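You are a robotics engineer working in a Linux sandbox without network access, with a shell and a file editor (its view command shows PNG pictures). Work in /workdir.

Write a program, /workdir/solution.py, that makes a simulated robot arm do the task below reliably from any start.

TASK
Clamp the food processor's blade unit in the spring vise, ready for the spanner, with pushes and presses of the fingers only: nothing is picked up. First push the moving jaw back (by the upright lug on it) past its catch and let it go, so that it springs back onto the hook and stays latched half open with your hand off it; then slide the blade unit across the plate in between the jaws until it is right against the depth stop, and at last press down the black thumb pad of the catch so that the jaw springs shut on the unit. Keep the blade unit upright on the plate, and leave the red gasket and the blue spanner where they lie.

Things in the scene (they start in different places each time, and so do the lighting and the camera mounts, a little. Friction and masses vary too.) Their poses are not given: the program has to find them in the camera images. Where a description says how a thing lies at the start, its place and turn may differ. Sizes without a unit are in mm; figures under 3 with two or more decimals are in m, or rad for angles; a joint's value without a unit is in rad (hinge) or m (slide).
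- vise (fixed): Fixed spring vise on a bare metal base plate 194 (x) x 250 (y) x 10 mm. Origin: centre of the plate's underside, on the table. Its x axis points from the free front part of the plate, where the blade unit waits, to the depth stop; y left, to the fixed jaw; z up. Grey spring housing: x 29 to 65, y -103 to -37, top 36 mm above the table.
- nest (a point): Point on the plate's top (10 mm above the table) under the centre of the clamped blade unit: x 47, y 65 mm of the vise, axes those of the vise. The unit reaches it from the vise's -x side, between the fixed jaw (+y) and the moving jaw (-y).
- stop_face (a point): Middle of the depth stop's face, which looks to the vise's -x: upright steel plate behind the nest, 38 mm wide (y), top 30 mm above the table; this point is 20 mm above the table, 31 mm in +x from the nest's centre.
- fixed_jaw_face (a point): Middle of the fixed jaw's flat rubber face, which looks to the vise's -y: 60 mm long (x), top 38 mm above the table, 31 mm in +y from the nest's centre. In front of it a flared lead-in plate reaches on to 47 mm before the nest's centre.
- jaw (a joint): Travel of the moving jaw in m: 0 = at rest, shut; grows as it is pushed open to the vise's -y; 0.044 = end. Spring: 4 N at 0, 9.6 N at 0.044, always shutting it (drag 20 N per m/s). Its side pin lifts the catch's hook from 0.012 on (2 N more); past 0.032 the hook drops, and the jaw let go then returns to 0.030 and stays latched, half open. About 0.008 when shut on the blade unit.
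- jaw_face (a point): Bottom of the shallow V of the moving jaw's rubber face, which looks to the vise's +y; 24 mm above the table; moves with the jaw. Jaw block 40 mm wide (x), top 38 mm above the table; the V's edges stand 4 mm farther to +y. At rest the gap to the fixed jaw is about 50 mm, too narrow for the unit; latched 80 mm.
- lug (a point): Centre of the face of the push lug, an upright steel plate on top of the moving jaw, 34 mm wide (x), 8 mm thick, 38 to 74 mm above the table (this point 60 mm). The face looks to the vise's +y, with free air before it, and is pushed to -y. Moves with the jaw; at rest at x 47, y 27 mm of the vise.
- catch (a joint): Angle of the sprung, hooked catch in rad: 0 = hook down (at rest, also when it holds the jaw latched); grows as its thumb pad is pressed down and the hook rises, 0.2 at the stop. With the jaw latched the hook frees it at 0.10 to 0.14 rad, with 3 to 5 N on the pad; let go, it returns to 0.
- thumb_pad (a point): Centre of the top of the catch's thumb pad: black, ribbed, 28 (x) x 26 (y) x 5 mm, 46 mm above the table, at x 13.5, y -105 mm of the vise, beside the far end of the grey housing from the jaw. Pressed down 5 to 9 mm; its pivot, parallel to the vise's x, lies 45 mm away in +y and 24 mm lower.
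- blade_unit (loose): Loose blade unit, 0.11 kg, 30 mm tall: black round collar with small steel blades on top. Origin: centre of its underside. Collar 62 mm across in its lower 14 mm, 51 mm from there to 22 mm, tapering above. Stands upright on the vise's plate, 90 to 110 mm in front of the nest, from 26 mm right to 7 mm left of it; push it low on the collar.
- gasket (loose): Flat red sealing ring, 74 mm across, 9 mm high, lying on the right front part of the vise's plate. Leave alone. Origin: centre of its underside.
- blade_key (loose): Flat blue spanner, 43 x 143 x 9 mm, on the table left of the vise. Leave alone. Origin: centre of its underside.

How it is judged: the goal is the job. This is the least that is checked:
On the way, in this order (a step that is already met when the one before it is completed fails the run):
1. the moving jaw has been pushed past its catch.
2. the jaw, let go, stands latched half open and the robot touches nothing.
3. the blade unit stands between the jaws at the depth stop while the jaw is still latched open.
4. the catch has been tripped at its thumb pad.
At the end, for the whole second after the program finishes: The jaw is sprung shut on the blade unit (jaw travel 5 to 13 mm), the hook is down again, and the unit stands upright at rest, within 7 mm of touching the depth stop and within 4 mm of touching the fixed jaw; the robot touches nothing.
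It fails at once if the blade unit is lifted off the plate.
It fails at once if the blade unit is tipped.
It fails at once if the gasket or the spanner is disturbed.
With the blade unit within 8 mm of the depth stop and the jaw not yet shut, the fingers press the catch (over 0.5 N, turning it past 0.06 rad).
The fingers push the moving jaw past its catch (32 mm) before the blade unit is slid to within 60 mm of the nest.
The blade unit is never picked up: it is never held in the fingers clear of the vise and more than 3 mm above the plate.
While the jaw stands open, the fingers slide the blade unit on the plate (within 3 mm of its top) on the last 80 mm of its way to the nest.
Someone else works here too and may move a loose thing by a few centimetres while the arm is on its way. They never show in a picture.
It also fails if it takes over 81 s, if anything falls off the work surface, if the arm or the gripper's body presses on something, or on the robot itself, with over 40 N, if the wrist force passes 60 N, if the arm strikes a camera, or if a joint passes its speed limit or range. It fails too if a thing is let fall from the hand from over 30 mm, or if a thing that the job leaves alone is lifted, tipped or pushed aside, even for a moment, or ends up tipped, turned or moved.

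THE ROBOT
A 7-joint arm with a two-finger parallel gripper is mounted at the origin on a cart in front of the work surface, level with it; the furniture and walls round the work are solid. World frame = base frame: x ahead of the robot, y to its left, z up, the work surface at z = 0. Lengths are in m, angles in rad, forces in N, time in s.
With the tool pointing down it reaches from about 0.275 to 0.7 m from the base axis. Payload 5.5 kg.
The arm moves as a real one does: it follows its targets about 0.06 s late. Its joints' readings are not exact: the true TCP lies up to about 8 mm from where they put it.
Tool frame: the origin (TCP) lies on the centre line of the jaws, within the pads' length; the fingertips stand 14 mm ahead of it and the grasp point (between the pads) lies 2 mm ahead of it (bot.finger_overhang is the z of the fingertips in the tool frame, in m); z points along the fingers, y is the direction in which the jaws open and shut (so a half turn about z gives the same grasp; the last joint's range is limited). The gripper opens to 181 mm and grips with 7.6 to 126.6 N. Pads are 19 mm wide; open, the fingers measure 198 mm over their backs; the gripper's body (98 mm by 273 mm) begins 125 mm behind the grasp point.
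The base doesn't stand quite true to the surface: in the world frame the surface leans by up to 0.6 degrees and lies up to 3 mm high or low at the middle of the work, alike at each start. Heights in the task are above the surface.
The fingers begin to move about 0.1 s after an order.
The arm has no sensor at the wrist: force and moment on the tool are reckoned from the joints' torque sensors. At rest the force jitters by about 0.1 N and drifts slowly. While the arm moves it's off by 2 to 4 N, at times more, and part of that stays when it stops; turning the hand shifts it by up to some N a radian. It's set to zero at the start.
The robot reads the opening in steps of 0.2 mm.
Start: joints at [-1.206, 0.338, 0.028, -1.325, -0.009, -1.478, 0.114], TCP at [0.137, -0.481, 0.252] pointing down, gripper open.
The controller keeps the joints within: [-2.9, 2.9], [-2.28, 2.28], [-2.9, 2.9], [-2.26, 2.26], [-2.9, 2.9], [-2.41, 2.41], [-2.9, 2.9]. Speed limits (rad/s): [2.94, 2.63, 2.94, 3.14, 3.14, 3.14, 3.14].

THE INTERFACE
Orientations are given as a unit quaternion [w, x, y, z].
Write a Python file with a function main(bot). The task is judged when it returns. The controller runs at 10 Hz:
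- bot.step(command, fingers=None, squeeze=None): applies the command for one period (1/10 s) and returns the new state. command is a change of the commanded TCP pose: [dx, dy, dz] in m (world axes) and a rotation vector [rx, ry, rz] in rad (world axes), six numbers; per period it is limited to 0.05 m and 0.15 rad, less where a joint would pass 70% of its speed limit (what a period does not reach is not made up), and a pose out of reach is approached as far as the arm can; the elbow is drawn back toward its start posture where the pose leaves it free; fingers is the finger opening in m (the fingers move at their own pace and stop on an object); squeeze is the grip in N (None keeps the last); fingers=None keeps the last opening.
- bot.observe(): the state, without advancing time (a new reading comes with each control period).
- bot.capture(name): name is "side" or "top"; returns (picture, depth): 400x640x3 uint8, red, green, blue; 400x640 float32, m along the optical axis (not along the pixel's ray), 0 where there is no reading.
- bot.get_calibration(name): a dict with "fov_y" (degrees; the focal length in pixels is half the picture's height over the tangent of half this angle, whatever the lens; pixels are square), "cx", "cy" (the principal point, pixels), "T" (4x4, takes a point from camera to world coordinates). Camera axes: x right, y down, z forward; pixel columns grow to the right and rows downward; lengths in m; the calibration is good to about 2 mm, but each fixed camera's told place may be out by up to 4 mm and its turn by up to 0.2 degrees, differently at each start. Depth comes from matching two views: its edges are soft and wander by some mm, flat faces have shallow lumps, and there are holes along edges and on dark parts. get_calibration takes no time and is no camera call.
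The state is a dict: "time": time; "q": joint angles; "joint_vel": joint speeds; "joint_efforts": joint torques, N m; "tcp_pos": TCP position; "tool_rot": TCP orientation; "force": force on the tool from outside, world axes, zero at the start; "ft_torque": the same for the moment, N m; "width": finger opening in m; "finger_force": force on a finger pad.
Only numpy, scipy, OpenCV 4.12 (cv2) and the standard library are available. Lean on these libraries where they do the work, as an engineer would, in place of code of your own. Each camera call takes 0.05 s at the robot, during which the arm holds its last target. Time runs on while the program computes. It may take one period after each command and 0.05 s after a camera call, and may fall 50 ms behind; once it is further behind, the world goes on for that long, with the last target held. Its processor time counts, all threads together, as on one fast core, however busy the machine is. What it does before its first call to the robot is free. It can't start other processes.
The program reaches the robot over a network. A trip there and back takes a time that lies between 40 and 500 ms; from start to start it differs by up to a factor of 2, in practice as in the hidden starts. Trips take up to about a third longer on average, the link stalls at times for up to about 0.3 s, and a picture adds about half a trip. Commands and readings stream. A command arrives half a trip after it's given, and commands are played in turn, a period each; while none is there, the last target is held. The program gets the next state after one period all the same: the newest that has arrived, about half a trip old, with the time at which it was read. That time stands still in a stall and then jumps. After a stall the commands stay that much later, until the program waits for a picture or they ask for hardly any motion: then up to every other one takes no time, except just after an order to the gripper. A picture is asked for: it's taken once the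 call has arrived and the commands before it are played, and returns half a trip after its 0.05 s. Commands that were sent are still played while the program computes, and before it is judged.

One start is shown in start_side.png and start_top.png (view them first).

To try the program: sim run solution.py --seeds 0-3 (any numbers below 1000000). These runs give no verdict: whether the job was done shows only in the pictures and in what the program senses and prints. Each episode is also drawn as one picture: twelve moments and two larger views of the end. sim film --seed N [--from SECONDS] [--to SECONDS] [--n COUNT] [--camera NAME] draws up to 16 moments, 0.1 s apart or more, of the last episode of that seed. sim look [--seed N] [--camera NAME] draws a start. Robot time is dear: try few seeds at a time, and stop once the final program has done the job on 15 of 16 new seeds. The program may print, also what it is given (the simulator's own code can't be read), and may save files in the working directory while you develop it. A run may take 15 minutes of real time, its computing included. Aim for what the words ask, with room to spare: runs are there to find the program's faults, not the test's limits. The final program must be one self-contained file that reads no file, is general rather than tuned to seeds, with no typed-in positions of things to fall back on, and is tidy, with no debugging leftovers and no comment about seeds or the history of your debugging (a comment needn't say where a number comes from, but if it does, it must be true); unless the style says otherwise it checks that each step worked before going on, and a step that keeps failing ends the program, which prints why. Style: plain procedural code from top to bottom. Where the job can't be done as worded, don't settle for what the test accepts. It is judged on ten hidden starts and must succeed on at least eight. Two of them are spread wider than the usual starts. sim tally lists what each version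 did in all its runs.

```bash
cd /workdir; ls -la; sim --help; nproc
```

View /workdir/start_side.png

View /workdir/start_top.png

```text
total 716
drwxr-xr-x  3 agent agent   4096 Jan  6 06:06 .
drwxr-xr-x 23 root  root    4096 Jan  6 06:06 ..
drwxr-xr-x  2 agent agent   4096 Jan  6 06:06 pics
-rw-r--r--  1 agent agent 343079 Jan  1  1970 start_side.png
-rw-r--r--  1 agent agent 374622 Jan  1  1970 start_top.png
usage: sim [-h] {run,look,film,tally} ...

positional arguments:
  {run,look,film,tally}

options:
  -h, --help            show this help message and exit
4
```

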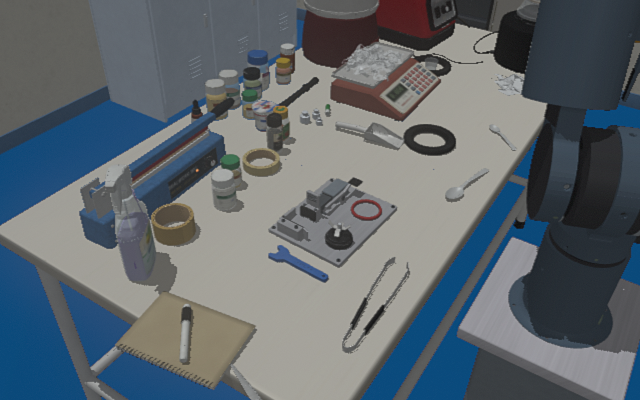

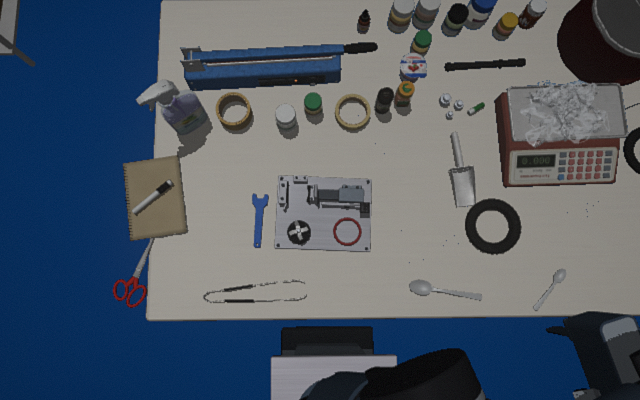

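```bash
cd /workdir; sim run --help; sim look --help; sim film --help; ls pics
cat > cap.py <<'E'
import numpy as np, time
def main(bot):
    s=bot.observe(); print(s, bot.finger_overhang)
    print([a for a in dir(bot) if not a.startswith('_')])
    d={}
    for n in ('top','side'):
        c=bot.get_calibration(n); print(c)
        ims=[];ds=[]
        for i in range(4):
            im,dp=bot.capture(n); ims.append(im); ds.append(dp)
            print(bot.observe()['time'])
        d[n+'_im']=np.array(ims); d[n+'_d']=np.array(ds); d[n+'_T']=c['T']; d[n+'_k']=[c['fov_y'],c['cx'],c['cy']]
    import os
    k=0
    while os.path.exists('cap%d.npz'%k): k+=1
    np.savez('cap%d.npz'%k,**d)
E
sim run cap.py --seeds 0; ls
```

```text
usage: sim run [-h] [--seeds SEEDS] [--film] program

positional arguments:
  program

options:
  -h, --help     show this help message and exit
  --seeds SEEDS
  --film
usage: sim look [-h] [--seed SEED] [--camera CAMERA]

options:
  -h, --help       show this help message and exit
  --seed SEED
  --camera CAMERA
usage: sim film [-h] [--seed SEED] [--from START] [--to STOP] [--n N]
                [--camera CAMERA]

options:
  -h, --help       show this help message and exit
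  --seed SEED
  --from START
  --to STOP
  --n N
  --camera CAMERA
seed 0: ran (2.19 s)
  peaks (forces smoothed over 0.04 s; joint_speed as a share of its limit): {'wrist_N': 0.03, 'joint_speed': 0.0}
  printed:
    {'time': 0.0, 'q': array([-1.20620948,  0.33867634,  0.02811018, -1.32553307, -0.00920464,
           -1.47852957,  0.11412377]), 'joint_vel': array([-0.00124775, -0.00047615, -0.00143178, -0.00026525,  0.0005272 ,
            0.00187552, -0.00030438]), 'joint_efforts': array([-3.26006467e-01, -5.58499432e+01, -3.47970579e+00,  2.56634081e+01,
           -1.73171136e+00, -4.84036872e-02,  3.06246744e-02]), 'tcp_pos': array([ 0.13709844, -0.48054808,  0.25205135]), 'tool_rot': array([-3.33241855e-04,  7.98208542e-01, -6.02380989e-01, -3.94700498e-04]), 'force': array([0., 0., 0.]), 'ft_torque': array([-0.00294783, -0.00190677, -0.00443401]), 'finger_force': 0.0, 'width': 0.18079199999999998} 0.014
    ['IKError', 'capture', 'finger_overhang', 'get_calibration', 'observe', 'step']
    {'fov_y': 42.43634369933982, 'cx': 318.37473308617143, 'cy': 195.69670229707955, 'T': array([[ 3.99650132e-03, -9.80792042e-01,  1.95015378e-01,
             3.05870275e-01],
           [-9.99991421e-01, -3.70747969e-03,  1.84703617e-03,
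             5.47945800e-02],
           [-1.08854282e-03, -1.95021087e-01, -9.80798446e-01,
             1.35666914e+00],
           [ 0.00000000e+00,  0.00000000e+00,  0.00000000e+00,
             1.00000000e+00]])}
    0.0917
    0.2083
    0.3167
    0.4333
    {'fov_y': 37.8857623394005, 'cx': 318.7264710983011, 'cy': 202.44100014841092, 'T': array([[-0.85722832, -0.2951903 ,  0.42192689, -0.01827344],
           [-0.51462031,  0.51981937, -0.68187518,  0.93543568],
           [-0.01804283, -0.80165486, -0.59751481,  0.86349211],
           [ 0.        ,  0.        ,  0.        ,  1.        ]])}
    0.5417
    0.6583
    0.7667
    0.875
1 run
cap.py
cap0.npz
pics
start_side.png
start_top.png
```

```bash
cd /workdir; sim run cap.py --seeds 1-7 | grep -E "seed|^ +0\.[0-9]+$" | tr '\n' ' '; ls . pics
cat > v.py <<'E'
import numpy as np, cv2, sys
def cloud(d,n):
    D=d[n+'_d'].astype(float); D[D==0]=np.nan
    D=np.nanmean(D,0); fov,cx,cy=d[n+'_k']; f=200/np.tan(np.radians(fov/2))
    v,u=np.mgrid[:400,:640]
    P=np.stack([(u-cx)/f*D,(v-cy)/f*D,D],-1); T=d[n+'_T']
    return P@T[:3,:3].T+T[:3,3]
if __name__=='__main__':
  d=np.load('cap0.npz'); rows=[]
  for n,(u,v) in (('top',(322,212)),('side',(335,220))):
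    P=cloud(d,n); sl=np.s_[v-55:v+55,u-70:u+70]
    im=d[n+'_im'].mean(0).astype(np.uint8)[sl][...,::-1]
    z=cv2.applyColorMap(np.clip((np.nan_to_num(P[sl][...,2],nan=-1)+.01)/.09*255,0,255).astype(np.uint8),cv2.COLORMAP_TURBO)
    rows.append(np.hstack([cv2.resize(im,None,fx=6,fy=6,interpolation=cv2.INTER_CUBIC),cv2.resize(z,None,fx=6,fy=6,interpolation=0)]))
  cv2.imwrite('v.png',np.vstack(rows))
E
python3 v.py
```

View /workdir/v.png

```text
seed 1: ran (2.33 s)     0.1     0.2333     0.3583     0.4917     0.6167     0.75     0.8833 seed 2: ran (2.19 s)     0.0917     0.2083     0.3167     0.4333     0.5417     0.6583     0.7667     0.875 seed 3: ran (2.23 s)     0.1     0.2083     0.325     0.4417     0.5667     0.6833     0.8     0.9167 seed 4: ran (2.38 s)     0.1083     0.25     0.3833     0.5167     0.65     0.7917     0.925 seed 5: ran (2.3 s)     0.1     0.225     0.35     0.475     0.6     0.725     0.85     0.975 seed 6: ran (2.38 s)     0.1083     0.2417     0.375     0.5167     0.65     0.7833     0.925 seed 7: ran (2.42 s)     0.1167     0.25     0.3917     0.5333     0.675     0.8083     0.95 .:
cap.py
cap0.npz
cap1.npz
cap2.npz
cap3.npz
cap4.npz
cap5.npz
cap6.npz
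cap7.npz
pics
start_side.png
start_top.png

pics:
/workdir/v.py:4: RuntimeWarning: Mean of empty slice
  D=np.nanmean(D,0); fov,cx,cy=d[n+'_k']; f=200/np.tan(np.radians(fov/2))
```

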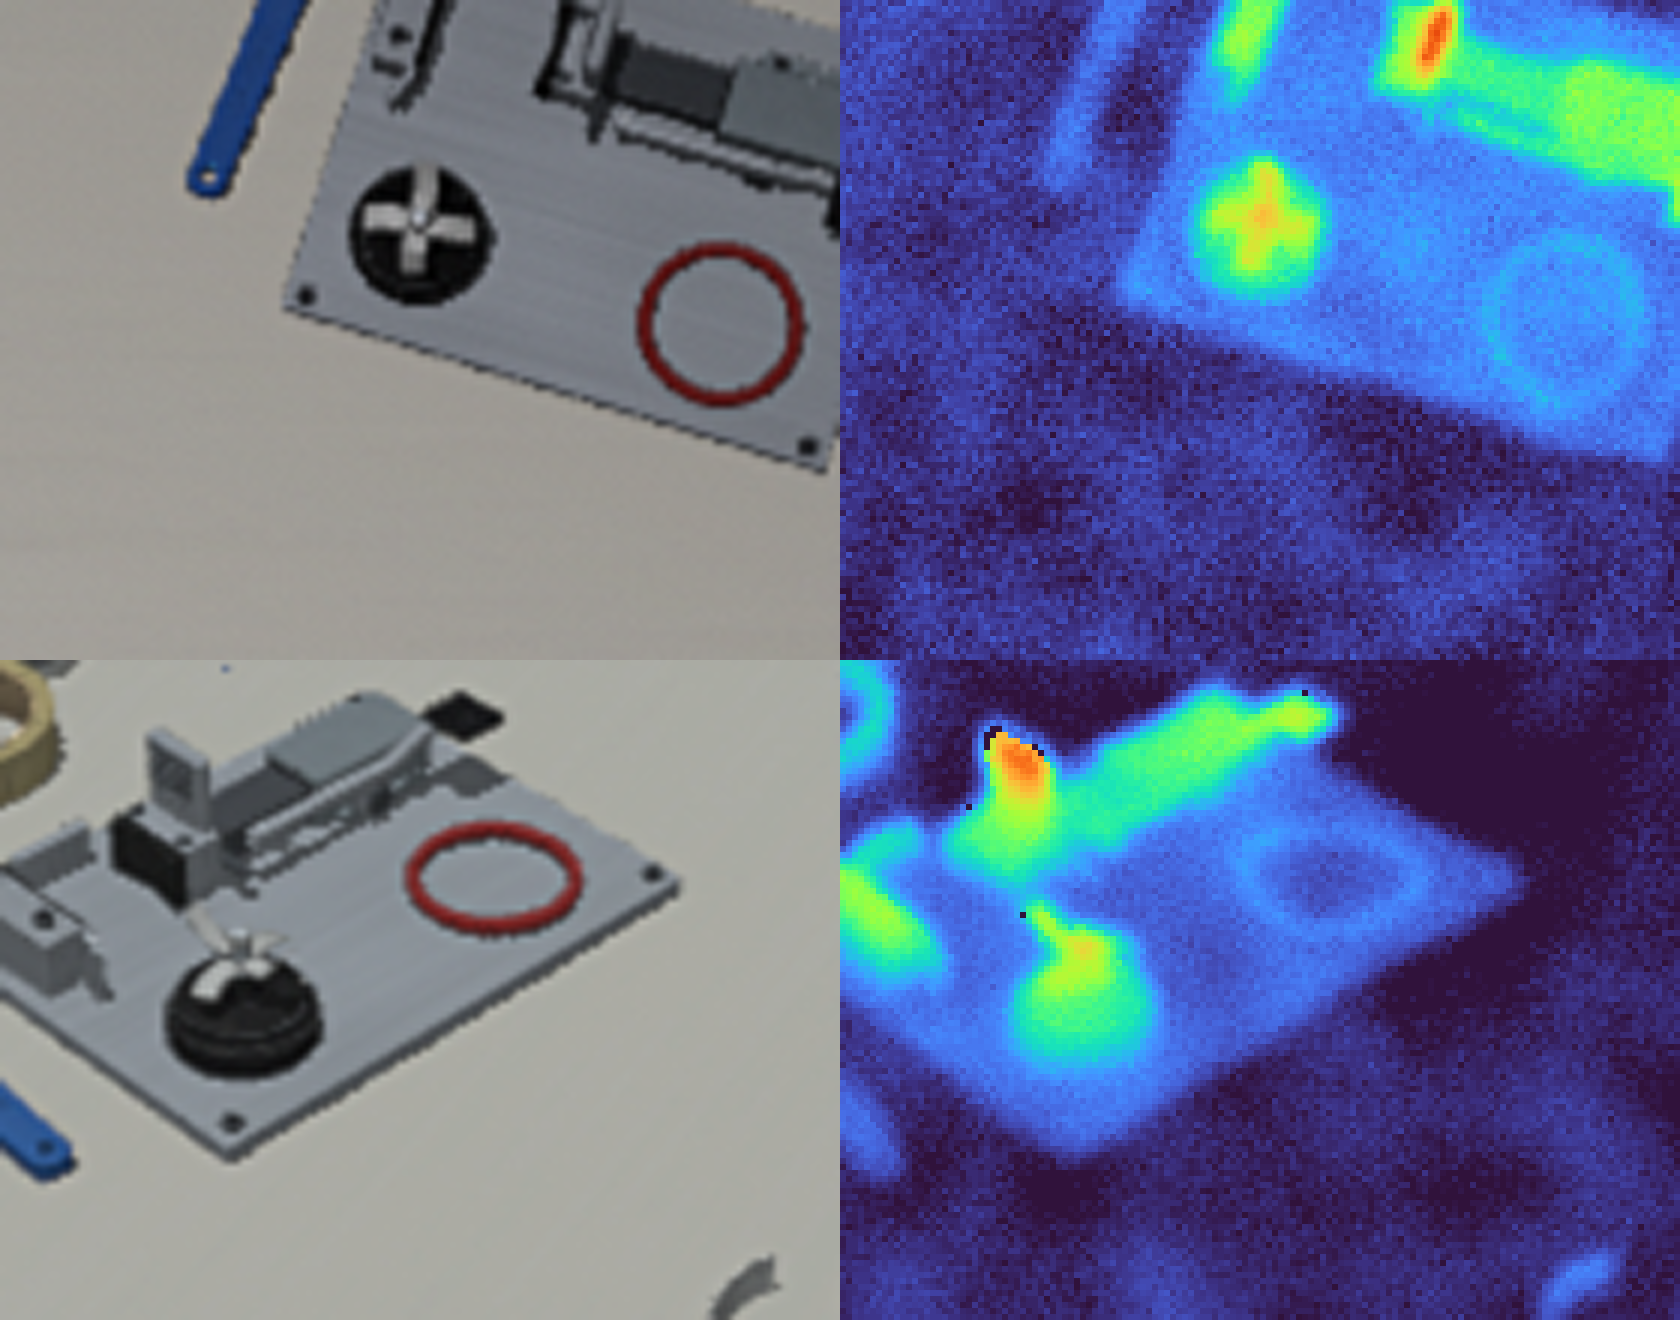

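```bash
cd /workdir; cat > v2.py <<'E'
import numpy as np, cv2
ims=[np.load(f'cap{i}.npz') for i in range(8)]
cv2.imwrite('v.png',np.vstack([np.hstack([ims[2*r+c][n+'_im'][0][50:350,100:540,::-1] for c in range(2) for n in ('top','side')]) for r in range(4)]))
for d in ims: print(d['top_T'][:3,3],d['side_T'][:3,3],d['top_k'],d['side_k'])
E
python3 v2.py
```

View /workdir/v.png

```text
[0.30587028 0.05479458 1.35666914] [-0.01827344  0.93543568  0.86349211] [ 42.4363437  318.37473309 195.6967023 ] [ 37.88576234 318.7264711  202.44100015]
[0.30813031 0.04335968 1.35373944] [-8.27879463e-04  9.40550995e-01  8.86534731e-01] [ 42.4363437  318.37473309 195.6967023 ] [ 37.88576234 318.7264711  202.44100015]
[0.29255536 0.03669424 1.38029506] [0.00371644 0.93428554 0.88126106] [ 42.4363437  318.37473309 195.6967023 ] [ 37.88576234 318.7264711  202.44100015]
[0.3080547  0.03616057 1.37568641] [-0.01866418  0.9309493   0.87751727] [ 42.4363437  318.37473309 195.6967023 ] [ 37.88576234 318.7264711  202.44100015]
[0.30991914 0.04186603 1.35121211] [-0.01172007  0.9425082   0.88700984] [ 42.4363437  318.37473309 195.6967023 ] [ 37.88576234 318.7264711  202.44100015]
[0.29227294 0.02308453 1.37996973] [-0.01468453  0.92841541  0.88612369] [ 42.4363437  318.37473309 195.6967023 ] [ 37.88576234 318.7264711  202.44100015]
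[0.28360656 0.04230542 1.38054207] [0.01128185 0.93060878 0.87131122] [ 42.4363437  318.37473309 195.6967023 ] [ 37.88576234 318.7264711  202.44100015]
[0.30996638 0.05335611 1.34998579] [-0.01595956  0.91533141  0.85646364] [ 42.4363437  318.37473309 195.6967023 ] [ 37.88576234 318.7264711  202.44100015]
```

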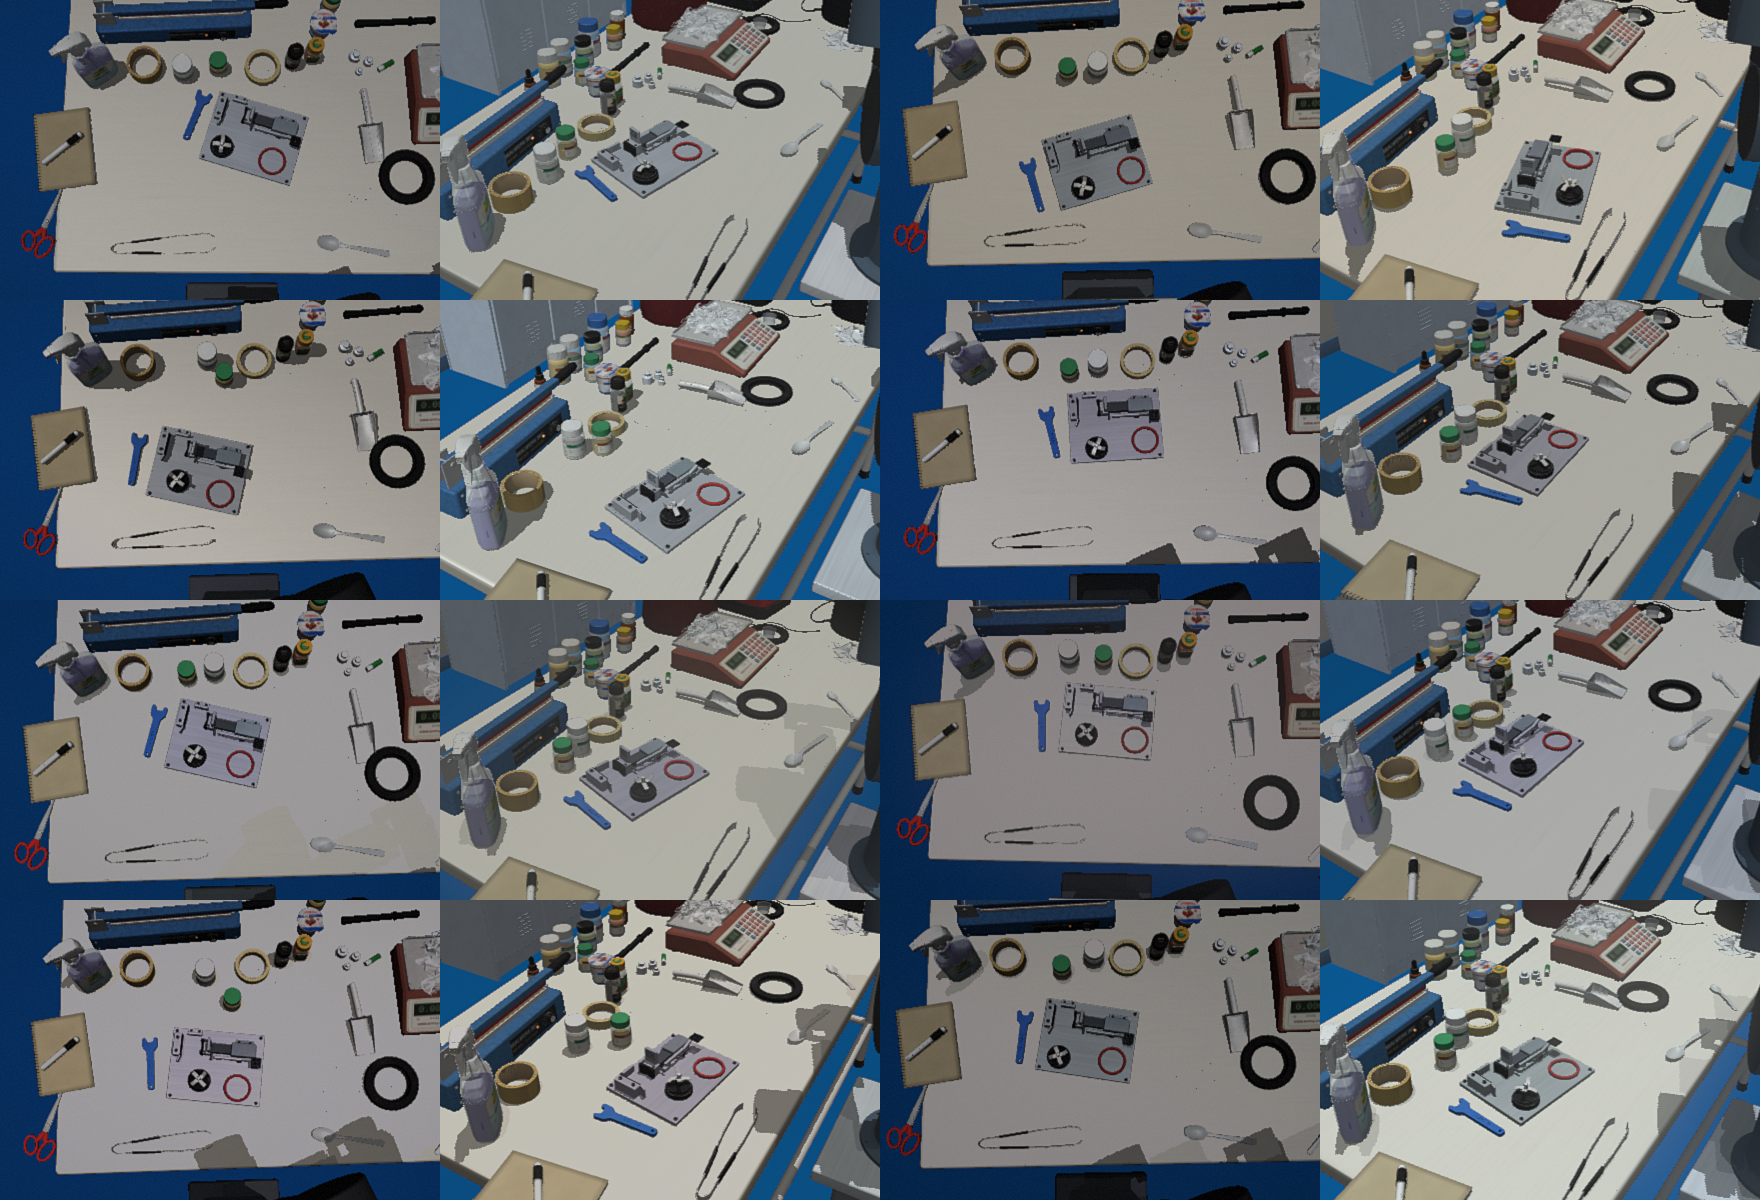

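```bash
cd /workdir; cat > p.py <<'E'
import numpy as np, cv2, warnings, time
from scipy import optimize, ndimage
warnings.simplefilter('ignore')
from v import cloud
BOXES=[(-97,97,-125,125,10),(29,65,-103,-37,36),(27,67,15,46,38),(30,64,19,27,74),(17,77,96,116,38),(78,84,46,84,30),(0,27,-118,-92,46),(33,61,-37,15,30)]
def plane(P):
    p=P[::3,::3].reshape(-1,3); p=p[np.isfinite(p[:,2])]
    p=p[(abs(p[:,2])<.02)&(np.hypot(p[:,0],p[:,1])<.8)&(p[:,0]>.25)&(abs(p[:,1])<.4)]
    A=np.c_[p[:,:2],np.ones(len(p))]; k=np.ones(len(p),bool)
    for t in (.008,.005,.004,.004):
        c=np.linalg.lstsq(A[k],p[k,2],rcond=None)[0]; k=abs(A@c-p[:,2])<t
    return c
def model(x,y):
    h=np.zeros_like(x)
    for a,b,c,d,z in BOXES: h=np.where((x>a)&(x<b)&(y>c)&(y<d),np.maximum(h,z),h)
    return h
def coarse(P,c):
    p=P.reshape(-1,3); p=p[np.isfinite(p[:,2])]; h=(p[:,2]-p[:,:2]@c[:2]-c[2])*1000
    g=.004; rng=[[.1,.9],[-.5,.5]]; b=[200,250]
    n=np.histogram2d(p[:,0],p[:,1],b,rng)[0]; s=np.histogram2d(p[:,0],p[:,1],b,rng,weights=np.clip(h,-5,40))[0]
    H=(ndimage.gaussian_filter(s,.7)/np.maximum(ndimage.gaussian_filter(n,.7),1e-6)).astype(np.float32)
    X,Y=np.mgrid[-44:45,-44:45]*4.; best=[]
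    for a in np.radians(np.arange(-180,180,4)):
        x=X*np.cos(a)+Y*np.sin(a); y=-X*np.sin(a)+Y*np.cos(a)
        m=((abs(x)<110)&(abs(y)<138)&~((x<5)&(x>-90)&(y>0)&(y<110))).astype(np.float32)
        r=cv2.matchTemplate(H,ndimage.gaussian_filter(np.minimum(model(x,y),40),.7).astype(np.float32),cv2.TM_SQDIFF,mask=m)/m.sum()
        i,j=np.unravel_index(r.argmin(),r.shape); best.append((r.min()**.5,.1+(i+44.5)*g,-.5+(j+44.5)*g,a))
    return min(best)
def proj(d,n,W):
    T=d[n+'_T']; fov,cx,cy=d[n+'_k']; f=200/np.tan(np.radians(fov/2))
    q=(W-T[:3,3])@T[:3,:3]; return (q[...,0]/q[...,2]*f+cx).astype(np.float32),(q[...,1]/q[...,2]*f+cy).astype(np.float32)
if __name__=='__main__':
  out=[]
  for i in range(8):
    d=dict(np.load(f'cap{i}.npz')); P=cloud(d,'top'); c=plane(P); t=time.time(); e,x0,y0,a=coarse(P,c)
    print(i,c.round(4),plane(cloud(d,'side')).round(4),round(e,2),round(x0,3),round(y0,3),round(np.degrees(a)),time.time()-t)
    x,y=np.mgrid[120:-120:-.7,150:-150:-.7]/1000
    X=x0+x*np.cos(a)-y*np.sin(a);Y=y0+x*np.sin(a)+y*np.cos(a); W=np.stack([X,Y,c[0]*X+c[1]*Y+c[2]+.01],-1)
    out.append(np.hstack([cv2.remap(d[n+'_im'].mean(0).astype(np.uint8),*proj(d,n,W),cv2.INTER_CUBIC) for n in('top','side')]))
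  cv2.imwrite('v.png',np.vstack([np.hstack(out[2*i:2*i+2]) for i in range(4)])[...,::-1])
E
python3 p.py
```

View /workdir/v.png

```text
0 [ 0.0032  0.0036 -0.0074] [ 0.0009  0.0044 -0.0082] 4.26 0.602 -0.038 -16 0.9784359931945801
1 [ 0.0024  0.0065 -0.005 ] [ 0.0016  0.0018 -0.003 ] 4.15 0.502 0.042 16 0.8425660133361816
2 [0.0055 0.0048 0.0044] [ 0.0071  0.0079 -0.0087] 4.08 0.494 0.102 -16 0.7440800666809082
3 [0.003  0.0011 0.0003] [0.0049 0.0009 0.0057] 4.4 0.614 0.002 4 0.7929754257202148
4 [ 0.0012  0.0034 -0.0061] [ 0.0016  0.0052 -0.0017] 4.68 0.59 0.038 -16 0.9454331398010254
5 [ 0.0066  0.0015 -0.0006] [ 0.0058  0.0045 -0.0025] 4.04 0.622 0.014 -4 0.8733909130096436
6 [0.0022 0.0039 0.0008] [ 0.0056  0.0047 -0.0043] 3.91 0.51 0.054 -8 0.7577526569366455
7 [ 0.0074  0.0048 -0.0014] [0.0043 0.003  0.0009] 4.18 0.566 0.05 -8 0.7536849975585938
```

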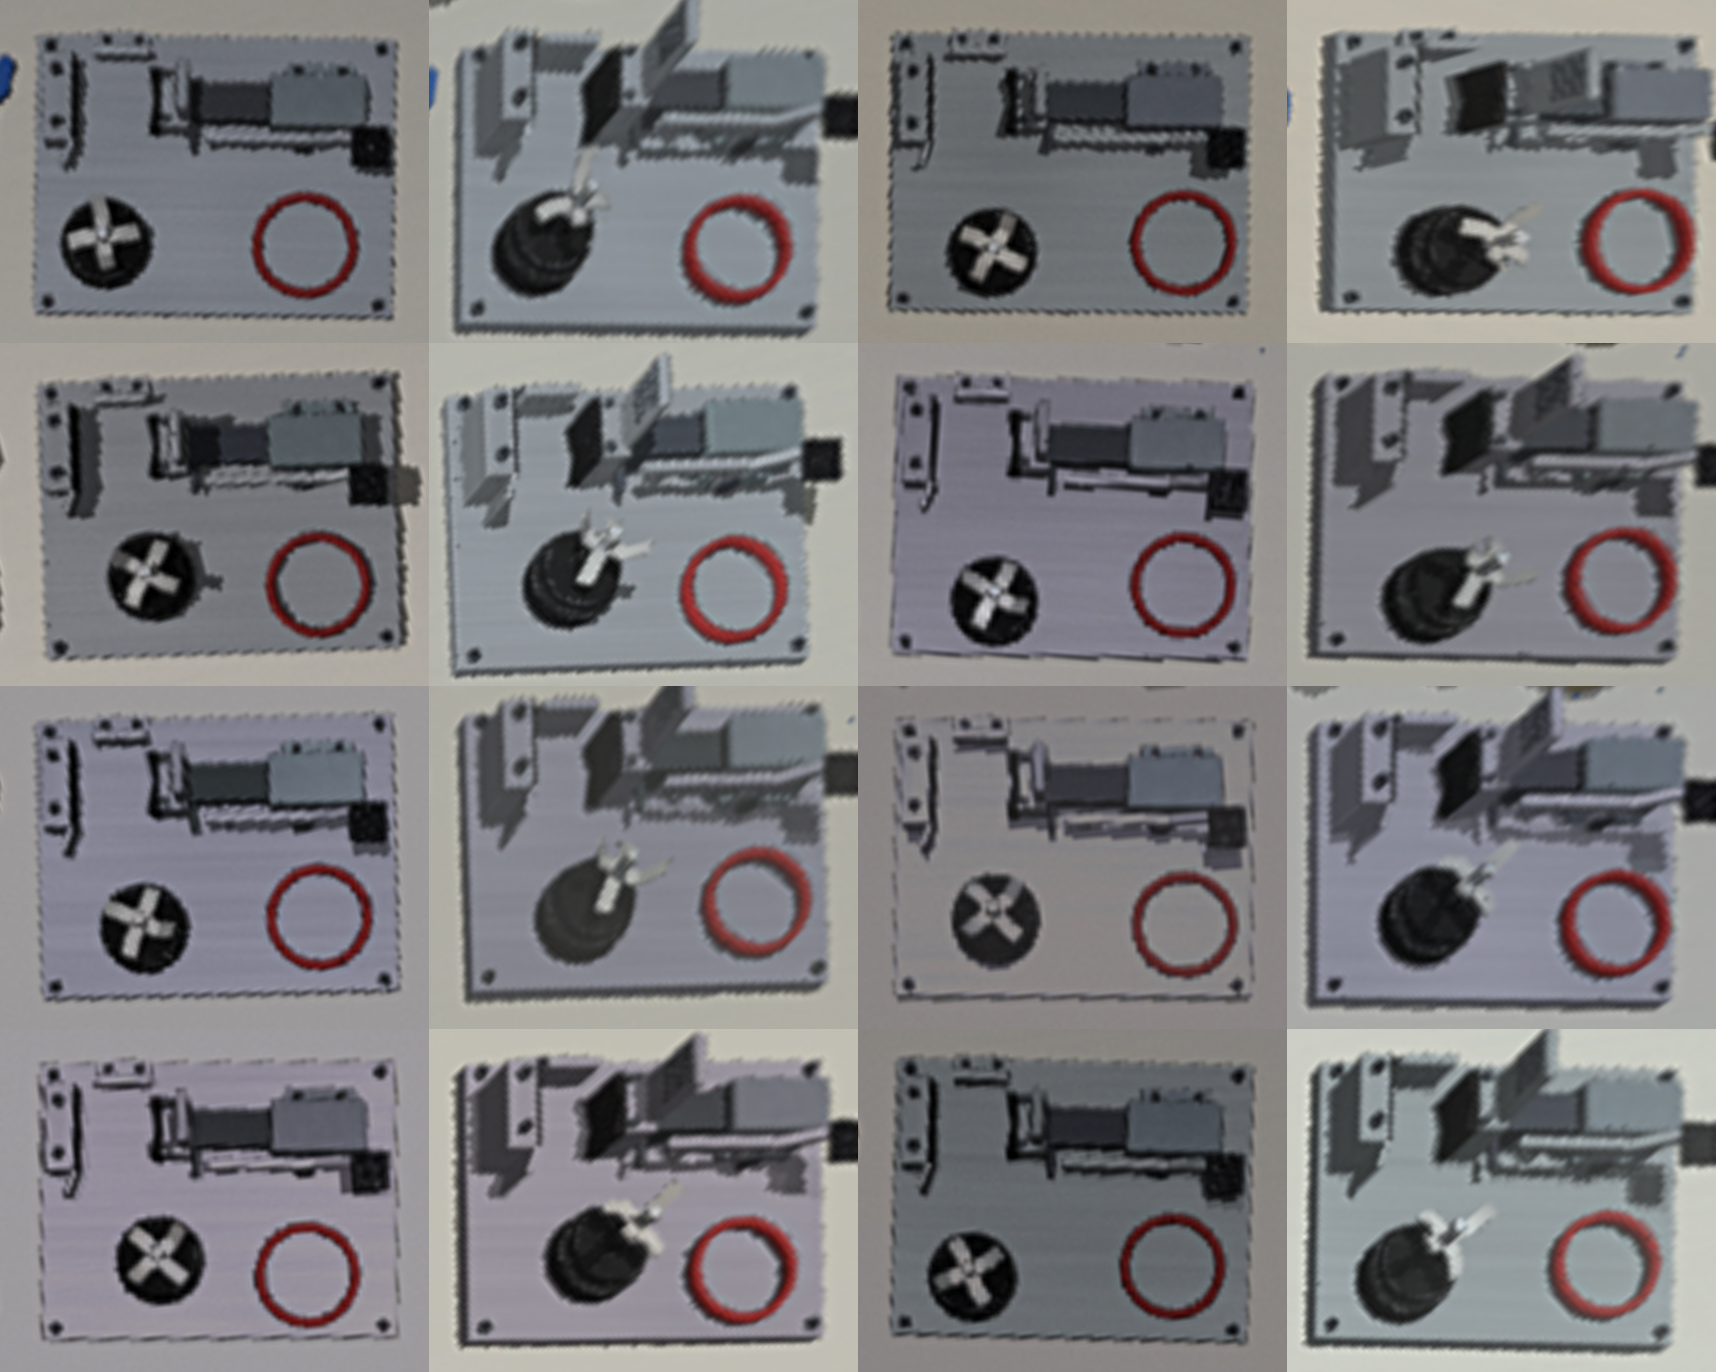

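```bash
cd /workdir; cat > p2.py <<'E'
from p import *
for i in range(8):
    d=dict(np.load(f'cap{i}.npz')); P=cloud(d,'top'); c=plane(P); e,x0,y0,a=coarse(P,c)
    for n in('top','side'):
        c=plane(cloud(d,n)); pts=[]
        for sx,sy in((1,1),(1,-1),(-1,-1),(-1,1)):
            x,y=np.mgrid[-20:20.1:.5,-20:20.1:.5]; x=(x+88*sx)/1000;y=(y+116*sy)/1000
            X=x0+x*np.cos(a)-y*np.sin(a);Y=y0+x*np.sin(a)+y*np.cos(a); W=np.stack([X,Y,c[0]*X+c[1]*Y+c[2]+.0105],-1)
            g=np.log(cv2.remap(d[n+'_im'].mean((0,3)).astype(np.float32),*proj(d,n,W),cv2.INTER_LINEAR)+10)
            r=ndimage.gaussian_laplace(g,5); k=np.unravel_index(r.argmax(),r.shape); pts.append([x[k]*1000,y[k]*1000])
        pts=np.array(pts); print(i,n,np.linalg.norm(pts-np.roll(pts,-1,0),axis=1).round(1),pts.mean(0).round(1))
E
python3 p2.py
cat > t1.py <<'E'
import numpy as np
from scipy.spatial.transform import Rotation as R
def main(bot):
    s=bot.observe(); pos=s['tcp_pos'].copy(); rot=R.from_quat(np.roll(s['tool_rot'],-1))
    L=[]
    def go(p,r,v,w=None):
        nonlocal pos,rot
        dp=np.array(p)-pos; dr=(r*rot.inv()).as_rotvec()
        n=int(max(np.linalg.norm(dp)/v*10,np.linalg.norm(dr)/.06,2)*1.5)
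        u=np.diff((1-np.cos(np.linspace(0,np.pi,n+1)))/2)
        for k in u: s=bot.step(np.r_[dp*k,dr*k],fingers=w); L.append(np.r_[s['time'],s['tcp_pos'],s['force'],s['width']])
        for k in range(6): s=bot.step(np.zeros(6)); L.append(np.r_[s['time'],s['tcp_pos'],s['force'],s['width']])
        pos=np.array(p,float);rot=r
        print(s['time'],(s['tcp_pos']-pos).round(5),(R.from_quat(np.roll(s['tool_rot'],-1))*r.inv()).as_rotvec().round(4),s['q'].round(2),s['force'].round(2),s['width'])
    r=R.from_euler('z',0)*R.from_euler('x',np.pi)
    d={}
    def snap(k):
        for n in('top','side'): d[n+str(k)],d[n+'d'+str(k)]=bot.capture(n)
    go([.4,-.25,.25],R.from_euler('z',-.6)*r,.3,0)
    go([.45,.25,.1],r,.3); snap(0)
    go([.45,.25,.1],R.from_euler('z',1.0)*r,.3,.03); snap(1)
    go([.45,.25,.1],R.from_euler('z',-.5)*r,.3,.03); snap(2)
    go([.45,.25,.08],R.from_euler('z',-.5)*r,.01,0); snap(3)
    go([.47,.25,.08],R.from_euler('z',-.5)*r,.01)
    go([.47,.23,.08],R.from_euler('z',-.5)*r,.01)
    np.savez('t1.npz',L=L,**d)
E
sim run t1.py --seeds 0
python3 -c "
import numpy as np,cv2
d=np.load('t1.npz')
cv2.imwrite('v.png',cv2.resize(np.vstack([np.hstack([d['side%d'%(2*i+j)][:,150:550] for j in (0,1)]+[d['top%d'%(2*i)][:,100:400]]) for i in (0,1)])[...,::-1],None,fx=1.7,fy=1.7,interpolation=cv2.INTER_CUBIC))
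np.set_printoptions(suppress=True,precision=4,linewidth=150,threshold=10000);print(d['L'][-110::2])"
```

View /workdir/v.png

```text
0 top [231.5 179.  231.5 179. ] [-2.8  0. ]
0 side [230.5 181.  213.5 153.4] [ 0.9 -6. ]
1 top [230.5 178.  231.  178. ] [-0.8  2.4]
1 side [230.5 178.5 230.  179. ] [-0.1 -9.9]
2 top [229.6 177.6 228.7 178.1] [-0.4 -3.2]
2 side [230.6 178.1 230.7 178.6] [ 3.4 -0.8]
3 top [225.8 178.  229.5 162.7] [-5.9 -0.5]
3 side [230.  177.5 229.5 177.5] [-4.5  5.4]
4 top [229.  178.  230.1 162. ] [-2.8 -2.5]
4 side [230.2 179.6 229.6 177.6] [ 4.8 -0.4]
5 top [230. 178. 230. 177.] [-0.2 -0.2]
5 side [231.  179.  231.  178.5] [1.1 0. ]
6 top [229.  177.5 229.  177. ] [ 0.1 -2.5]
6 side [230.5 178.5 230.  178.5] [ 4.  -5.1]
7 top [229.6 177.5 229.6 177. ] [0.9 0.8]
7 side [230.1 178.5 230.1 178. ] [-0.6  2.5]
seed 0: ran (25.83 s)
  peaks (forces smoothed over 0.04 s; joint_speed as a share of its limit): {'wrist_N': 1.53, 'joint_speed': 0.2}
  printed:
    2.2833 [-0.00025 -0.00105  0.00054] [-0.0024 -0.0002 -0.0003] [-0.59  0.23  0.19 -1.47 -0.05 -1.44  0.2 ] [-4.75  0.86 -1.91] 0.000432
    5.4833 [ 0.00037 -0.00047  0.00049] [-0.0003 -0.0018 -0.0003] [ 0.44  0.42  0.24 -1.65 -0.11 -1.09  0.71] [-8.6  -4.01 -0.62] 0.000432
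    8.8083 [-5.0e-05 -3.8e-04  3.2e-04] [ 0.0008 -0.0007  0.0001] [ 0.49  0.44  0.16 -1.62 -0.08 -1.09 -0.32] [-7.530e+00 -1.013e+01  1.000e-02] 0.030024
    13.3417 [-0.00015 -0.00031  0.00073] [-0.0007  0.     -0.0005] [ 0.69  0.52 -0.12 -1.53  0.07 -1.1   1.06] [-5.57 -0.74 -0.32] 0.030024
    17.2333 [-0.00036 -0.00058 -0.00056] [-0.0017  0.0007 -0.0001] [ 0.64  0.52 -0.05 -1.58  0.03 -1.05  1.09] [-5.84 -0.66  0.18] 0.000432
    20.9917 [ 0.00022 -0.00016  0.00032] [-0.0005 -0.0009  0.0012] [ 0.6   0.54 -0.01 -1.53  0.01 -1.07  1.08] [-5.95 -0.52 -0.23] 0.000432
    24.4917 [ 9.0e-05 -5.7e-04  4.7e-04] [-0.0006 -0.001  -0.0005] [ 0.57  0.52 -0.02 -1.56  0.01 -1.06  1.05] [-5.55 -0.3  -0.62] 0.000432
seed 0 drawn, picture: /workdir/pics/film_9_0.png
1 run
[[13.0417  0.4507  0.2516  0.0998 -5.2186 -0.8935 -0.4386  0.03  ]
 [13.2417  0.4503  0.2501  0.1007 -5.2471 -0.7705 -0.3845  0.03  ]
 [13.7333  0.4498  0.2499  0.1005 -5.7999 -0.6978 -0.3456  0.03  ]
 [13.9333  0.4498  0.2495  0.1001 -5.9856 -0.6186 -0.0024  0.0058]
 [14.1333  0.45    0.2497  0.0996 -6.1043 -0.5304  0.094   0.0004]
 [14.3333  0.45    0.2496  0.0985 -6.301  -0.6669  0.259   0.0004]
 [14.5333  0.45    0.2497  0.097  -6.1262 -0.9869  0.6546  0.0004]
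 [14.7333  0.4501  0.2497  0.0955 -6.2358 -0.9496  0.129   0.0004]
 [14.9333  0.4502  0.2498  0.0939 -5.9329 -1.0974  0.077   0.0004]
 [15.1333  0.4504  0.25    0.0923 -6.4917 -1.1314  0.4965  0.0004]
 [15.3333  0.4506  0.2501  0.0908 -6.3025 -1.3631  0.5889  0.0004]
 [15.5333  0.4505  0.2501  0.0886 -6.5668 -1.6979  0.1813  0.0004]
 [15.7333  0.4501  0.2497  0.0855 -5.1218 -1.1592  0.0934  0.0004]
 [15.9333  0.45    0.2497  0.0837 -5.6131 -0.4946  0.0002  0.0004]
 [16.1333  0.45    0.2497  0.0823 -5.9414 -0.4971  0.0732  0.0004]
 [16.3333  0.45    0.2497  0.0813 -6.1621 -0.5596  0.3     0.0004]
 [16.5333  0.45    0.2497  0.0806 -5.9793 -0.5843  0.186   0.0004]
 [16.7333  0.45    0.2496  0.0802 -5.9754 -0.2737  0.1354  0.0004]
 [16.9333  0.4498  0.2496  0.0799 -5.7022 -0.5429  0.005   0.0004]
 [17.1333  0.4497  0.2495  0.0796 -5.7611 -0.5108  0.1969  0.0004]
 [17.5917  0.4495  0.2494  0.0792 -5.6763 -0.7098 -0.1201  0.0004]
 [17.7917  0.4502  0.2495  0.0801 -6.3136 -0.4277 -0.4197  0.0004]
 [17.9917  0.4506  0.2494  0.0801 -6.1807 -0.3323 -0.2736  0.0004]
 [18.1917  0.4511  0.249   0.08   -6.1967 -0.3088 -0.3606  0.0004]
 [18.3917  0.4532  0.2494  0.081  -6.4257 -1.356  -0.6647  0.0004]
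 [18.5917  0.4558  0.25    0.0816 -6.2231 -1.3041  0.0893  0.0004]
 [18.7917  0.4574  0.2497  0.0805 -6.5765 -0.9496 -0.4868  0.0004]
 [18.9917  0.4596  0.2497  0.0805 -6.2604 -1.6062 -0.667   0.0004]
 [19.1917  0.4618  0.2497  0.0804 -6.3594 -1.1147 -0.6345  0.0004]
 [19.3917  0.4638  0.2497  0.0804 -6.5216 -1.1554 -0.9342  0.0004]
 [19.5917  0.4657  0.2497  0.0804 -5.9602 -0.5973 -0.7038  0.0004]
 [19.7917  0.4674  0.2497  0.0804 -6.1665 -0.5714 -0.228   0.0004]
 [19.9917  0.4686  0.2497  0.0804 -5.9585 -0.5447 -0.1084  0.0004]
 [20.1917  0.4695  0.2497  0.0804 -5.9852 -0.2988 -0.0659  0.0004]
 [20.3917  0.47    0.2497  0.0804 -6.0784 -0.5921 -0.069   0.0004]
 [20.5917  0.4701  0.2497  0.0804 -5.7599 -0.586  -0.273   0.0004]
 [20.7917  0.4702  0.2498  0.0804 -5.8422 -0.594  -0.2563  0.0004]
 [20.9917  0.4702  0.2498  0.0803 -5.9537 -0.5174 -0.2289  0.0004]
 [21.1917  0.4703  0.2499  0.0803 -5.8995 -0.5564 -0.1652  0.0004]
 [21.3917  0.4705  0.2495  0.0802 -6.0664 -0.3618  0.2103  0.0004]
 [21.5917  0.4709  0.2488  0.0803 -5.7506 -0.0526 -0.4906  0.0004]
 [21.7917  0.4701  0.247   0.08   -5.1473  0.8827 -0.5304  0.0004]
 [21.9917  0.4695  0.2451  0.0805 -5.1764  0.6695 -0.2179  0.0004]
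 [22.1917  0.4698  0.2436  0.0804 -5.2784  0.7204 -0.369   0.0004]
 [22.3917  0.4698  0.2418  0.0804 -5.4798  0.8796 -0.3532  0.0004]
 [22.5917  0.4698  0.2399  0.0803 -5.3948  0.7586 -0.2992  0.0004]
 [22.7917  0.4698  0.238   0.0803 -5.1199  0.8252 -0.7617  0.0004]
 [22.9917  0.4703  0.2347  0.0805 -5.3227  0.225  -0.2562  0.0004]
 [23.1917  0.4704  0.2328  0.0805 -5.7918  0.0409 -0.4281  0.0004]
 [23.3917  0.4701  0.2316  0.0805 -5.7865  0.1713 -0.4936  0.0004]
 [23.5917  0.4701  0.2305  0.0805 -5.3681 -0.0703 -0.3229  0.0004]
 [23.7917  0.47    0.2299  0.0804 -5.8064 -0.2289 -0.3563  0.0004]
 [23.9917  0.47    0.2296  0.0805 -5.755  -0.195  -0.5705  0.0004]
 [24.1917  0.4701  0.2295  0.0804 -5.6837 -0.2297 -0.5988  0.0004]
 [24.3917  0.4701  0.2295  0.0805 -5.5437 -0.3256 -0.6186  0.0004]]
```

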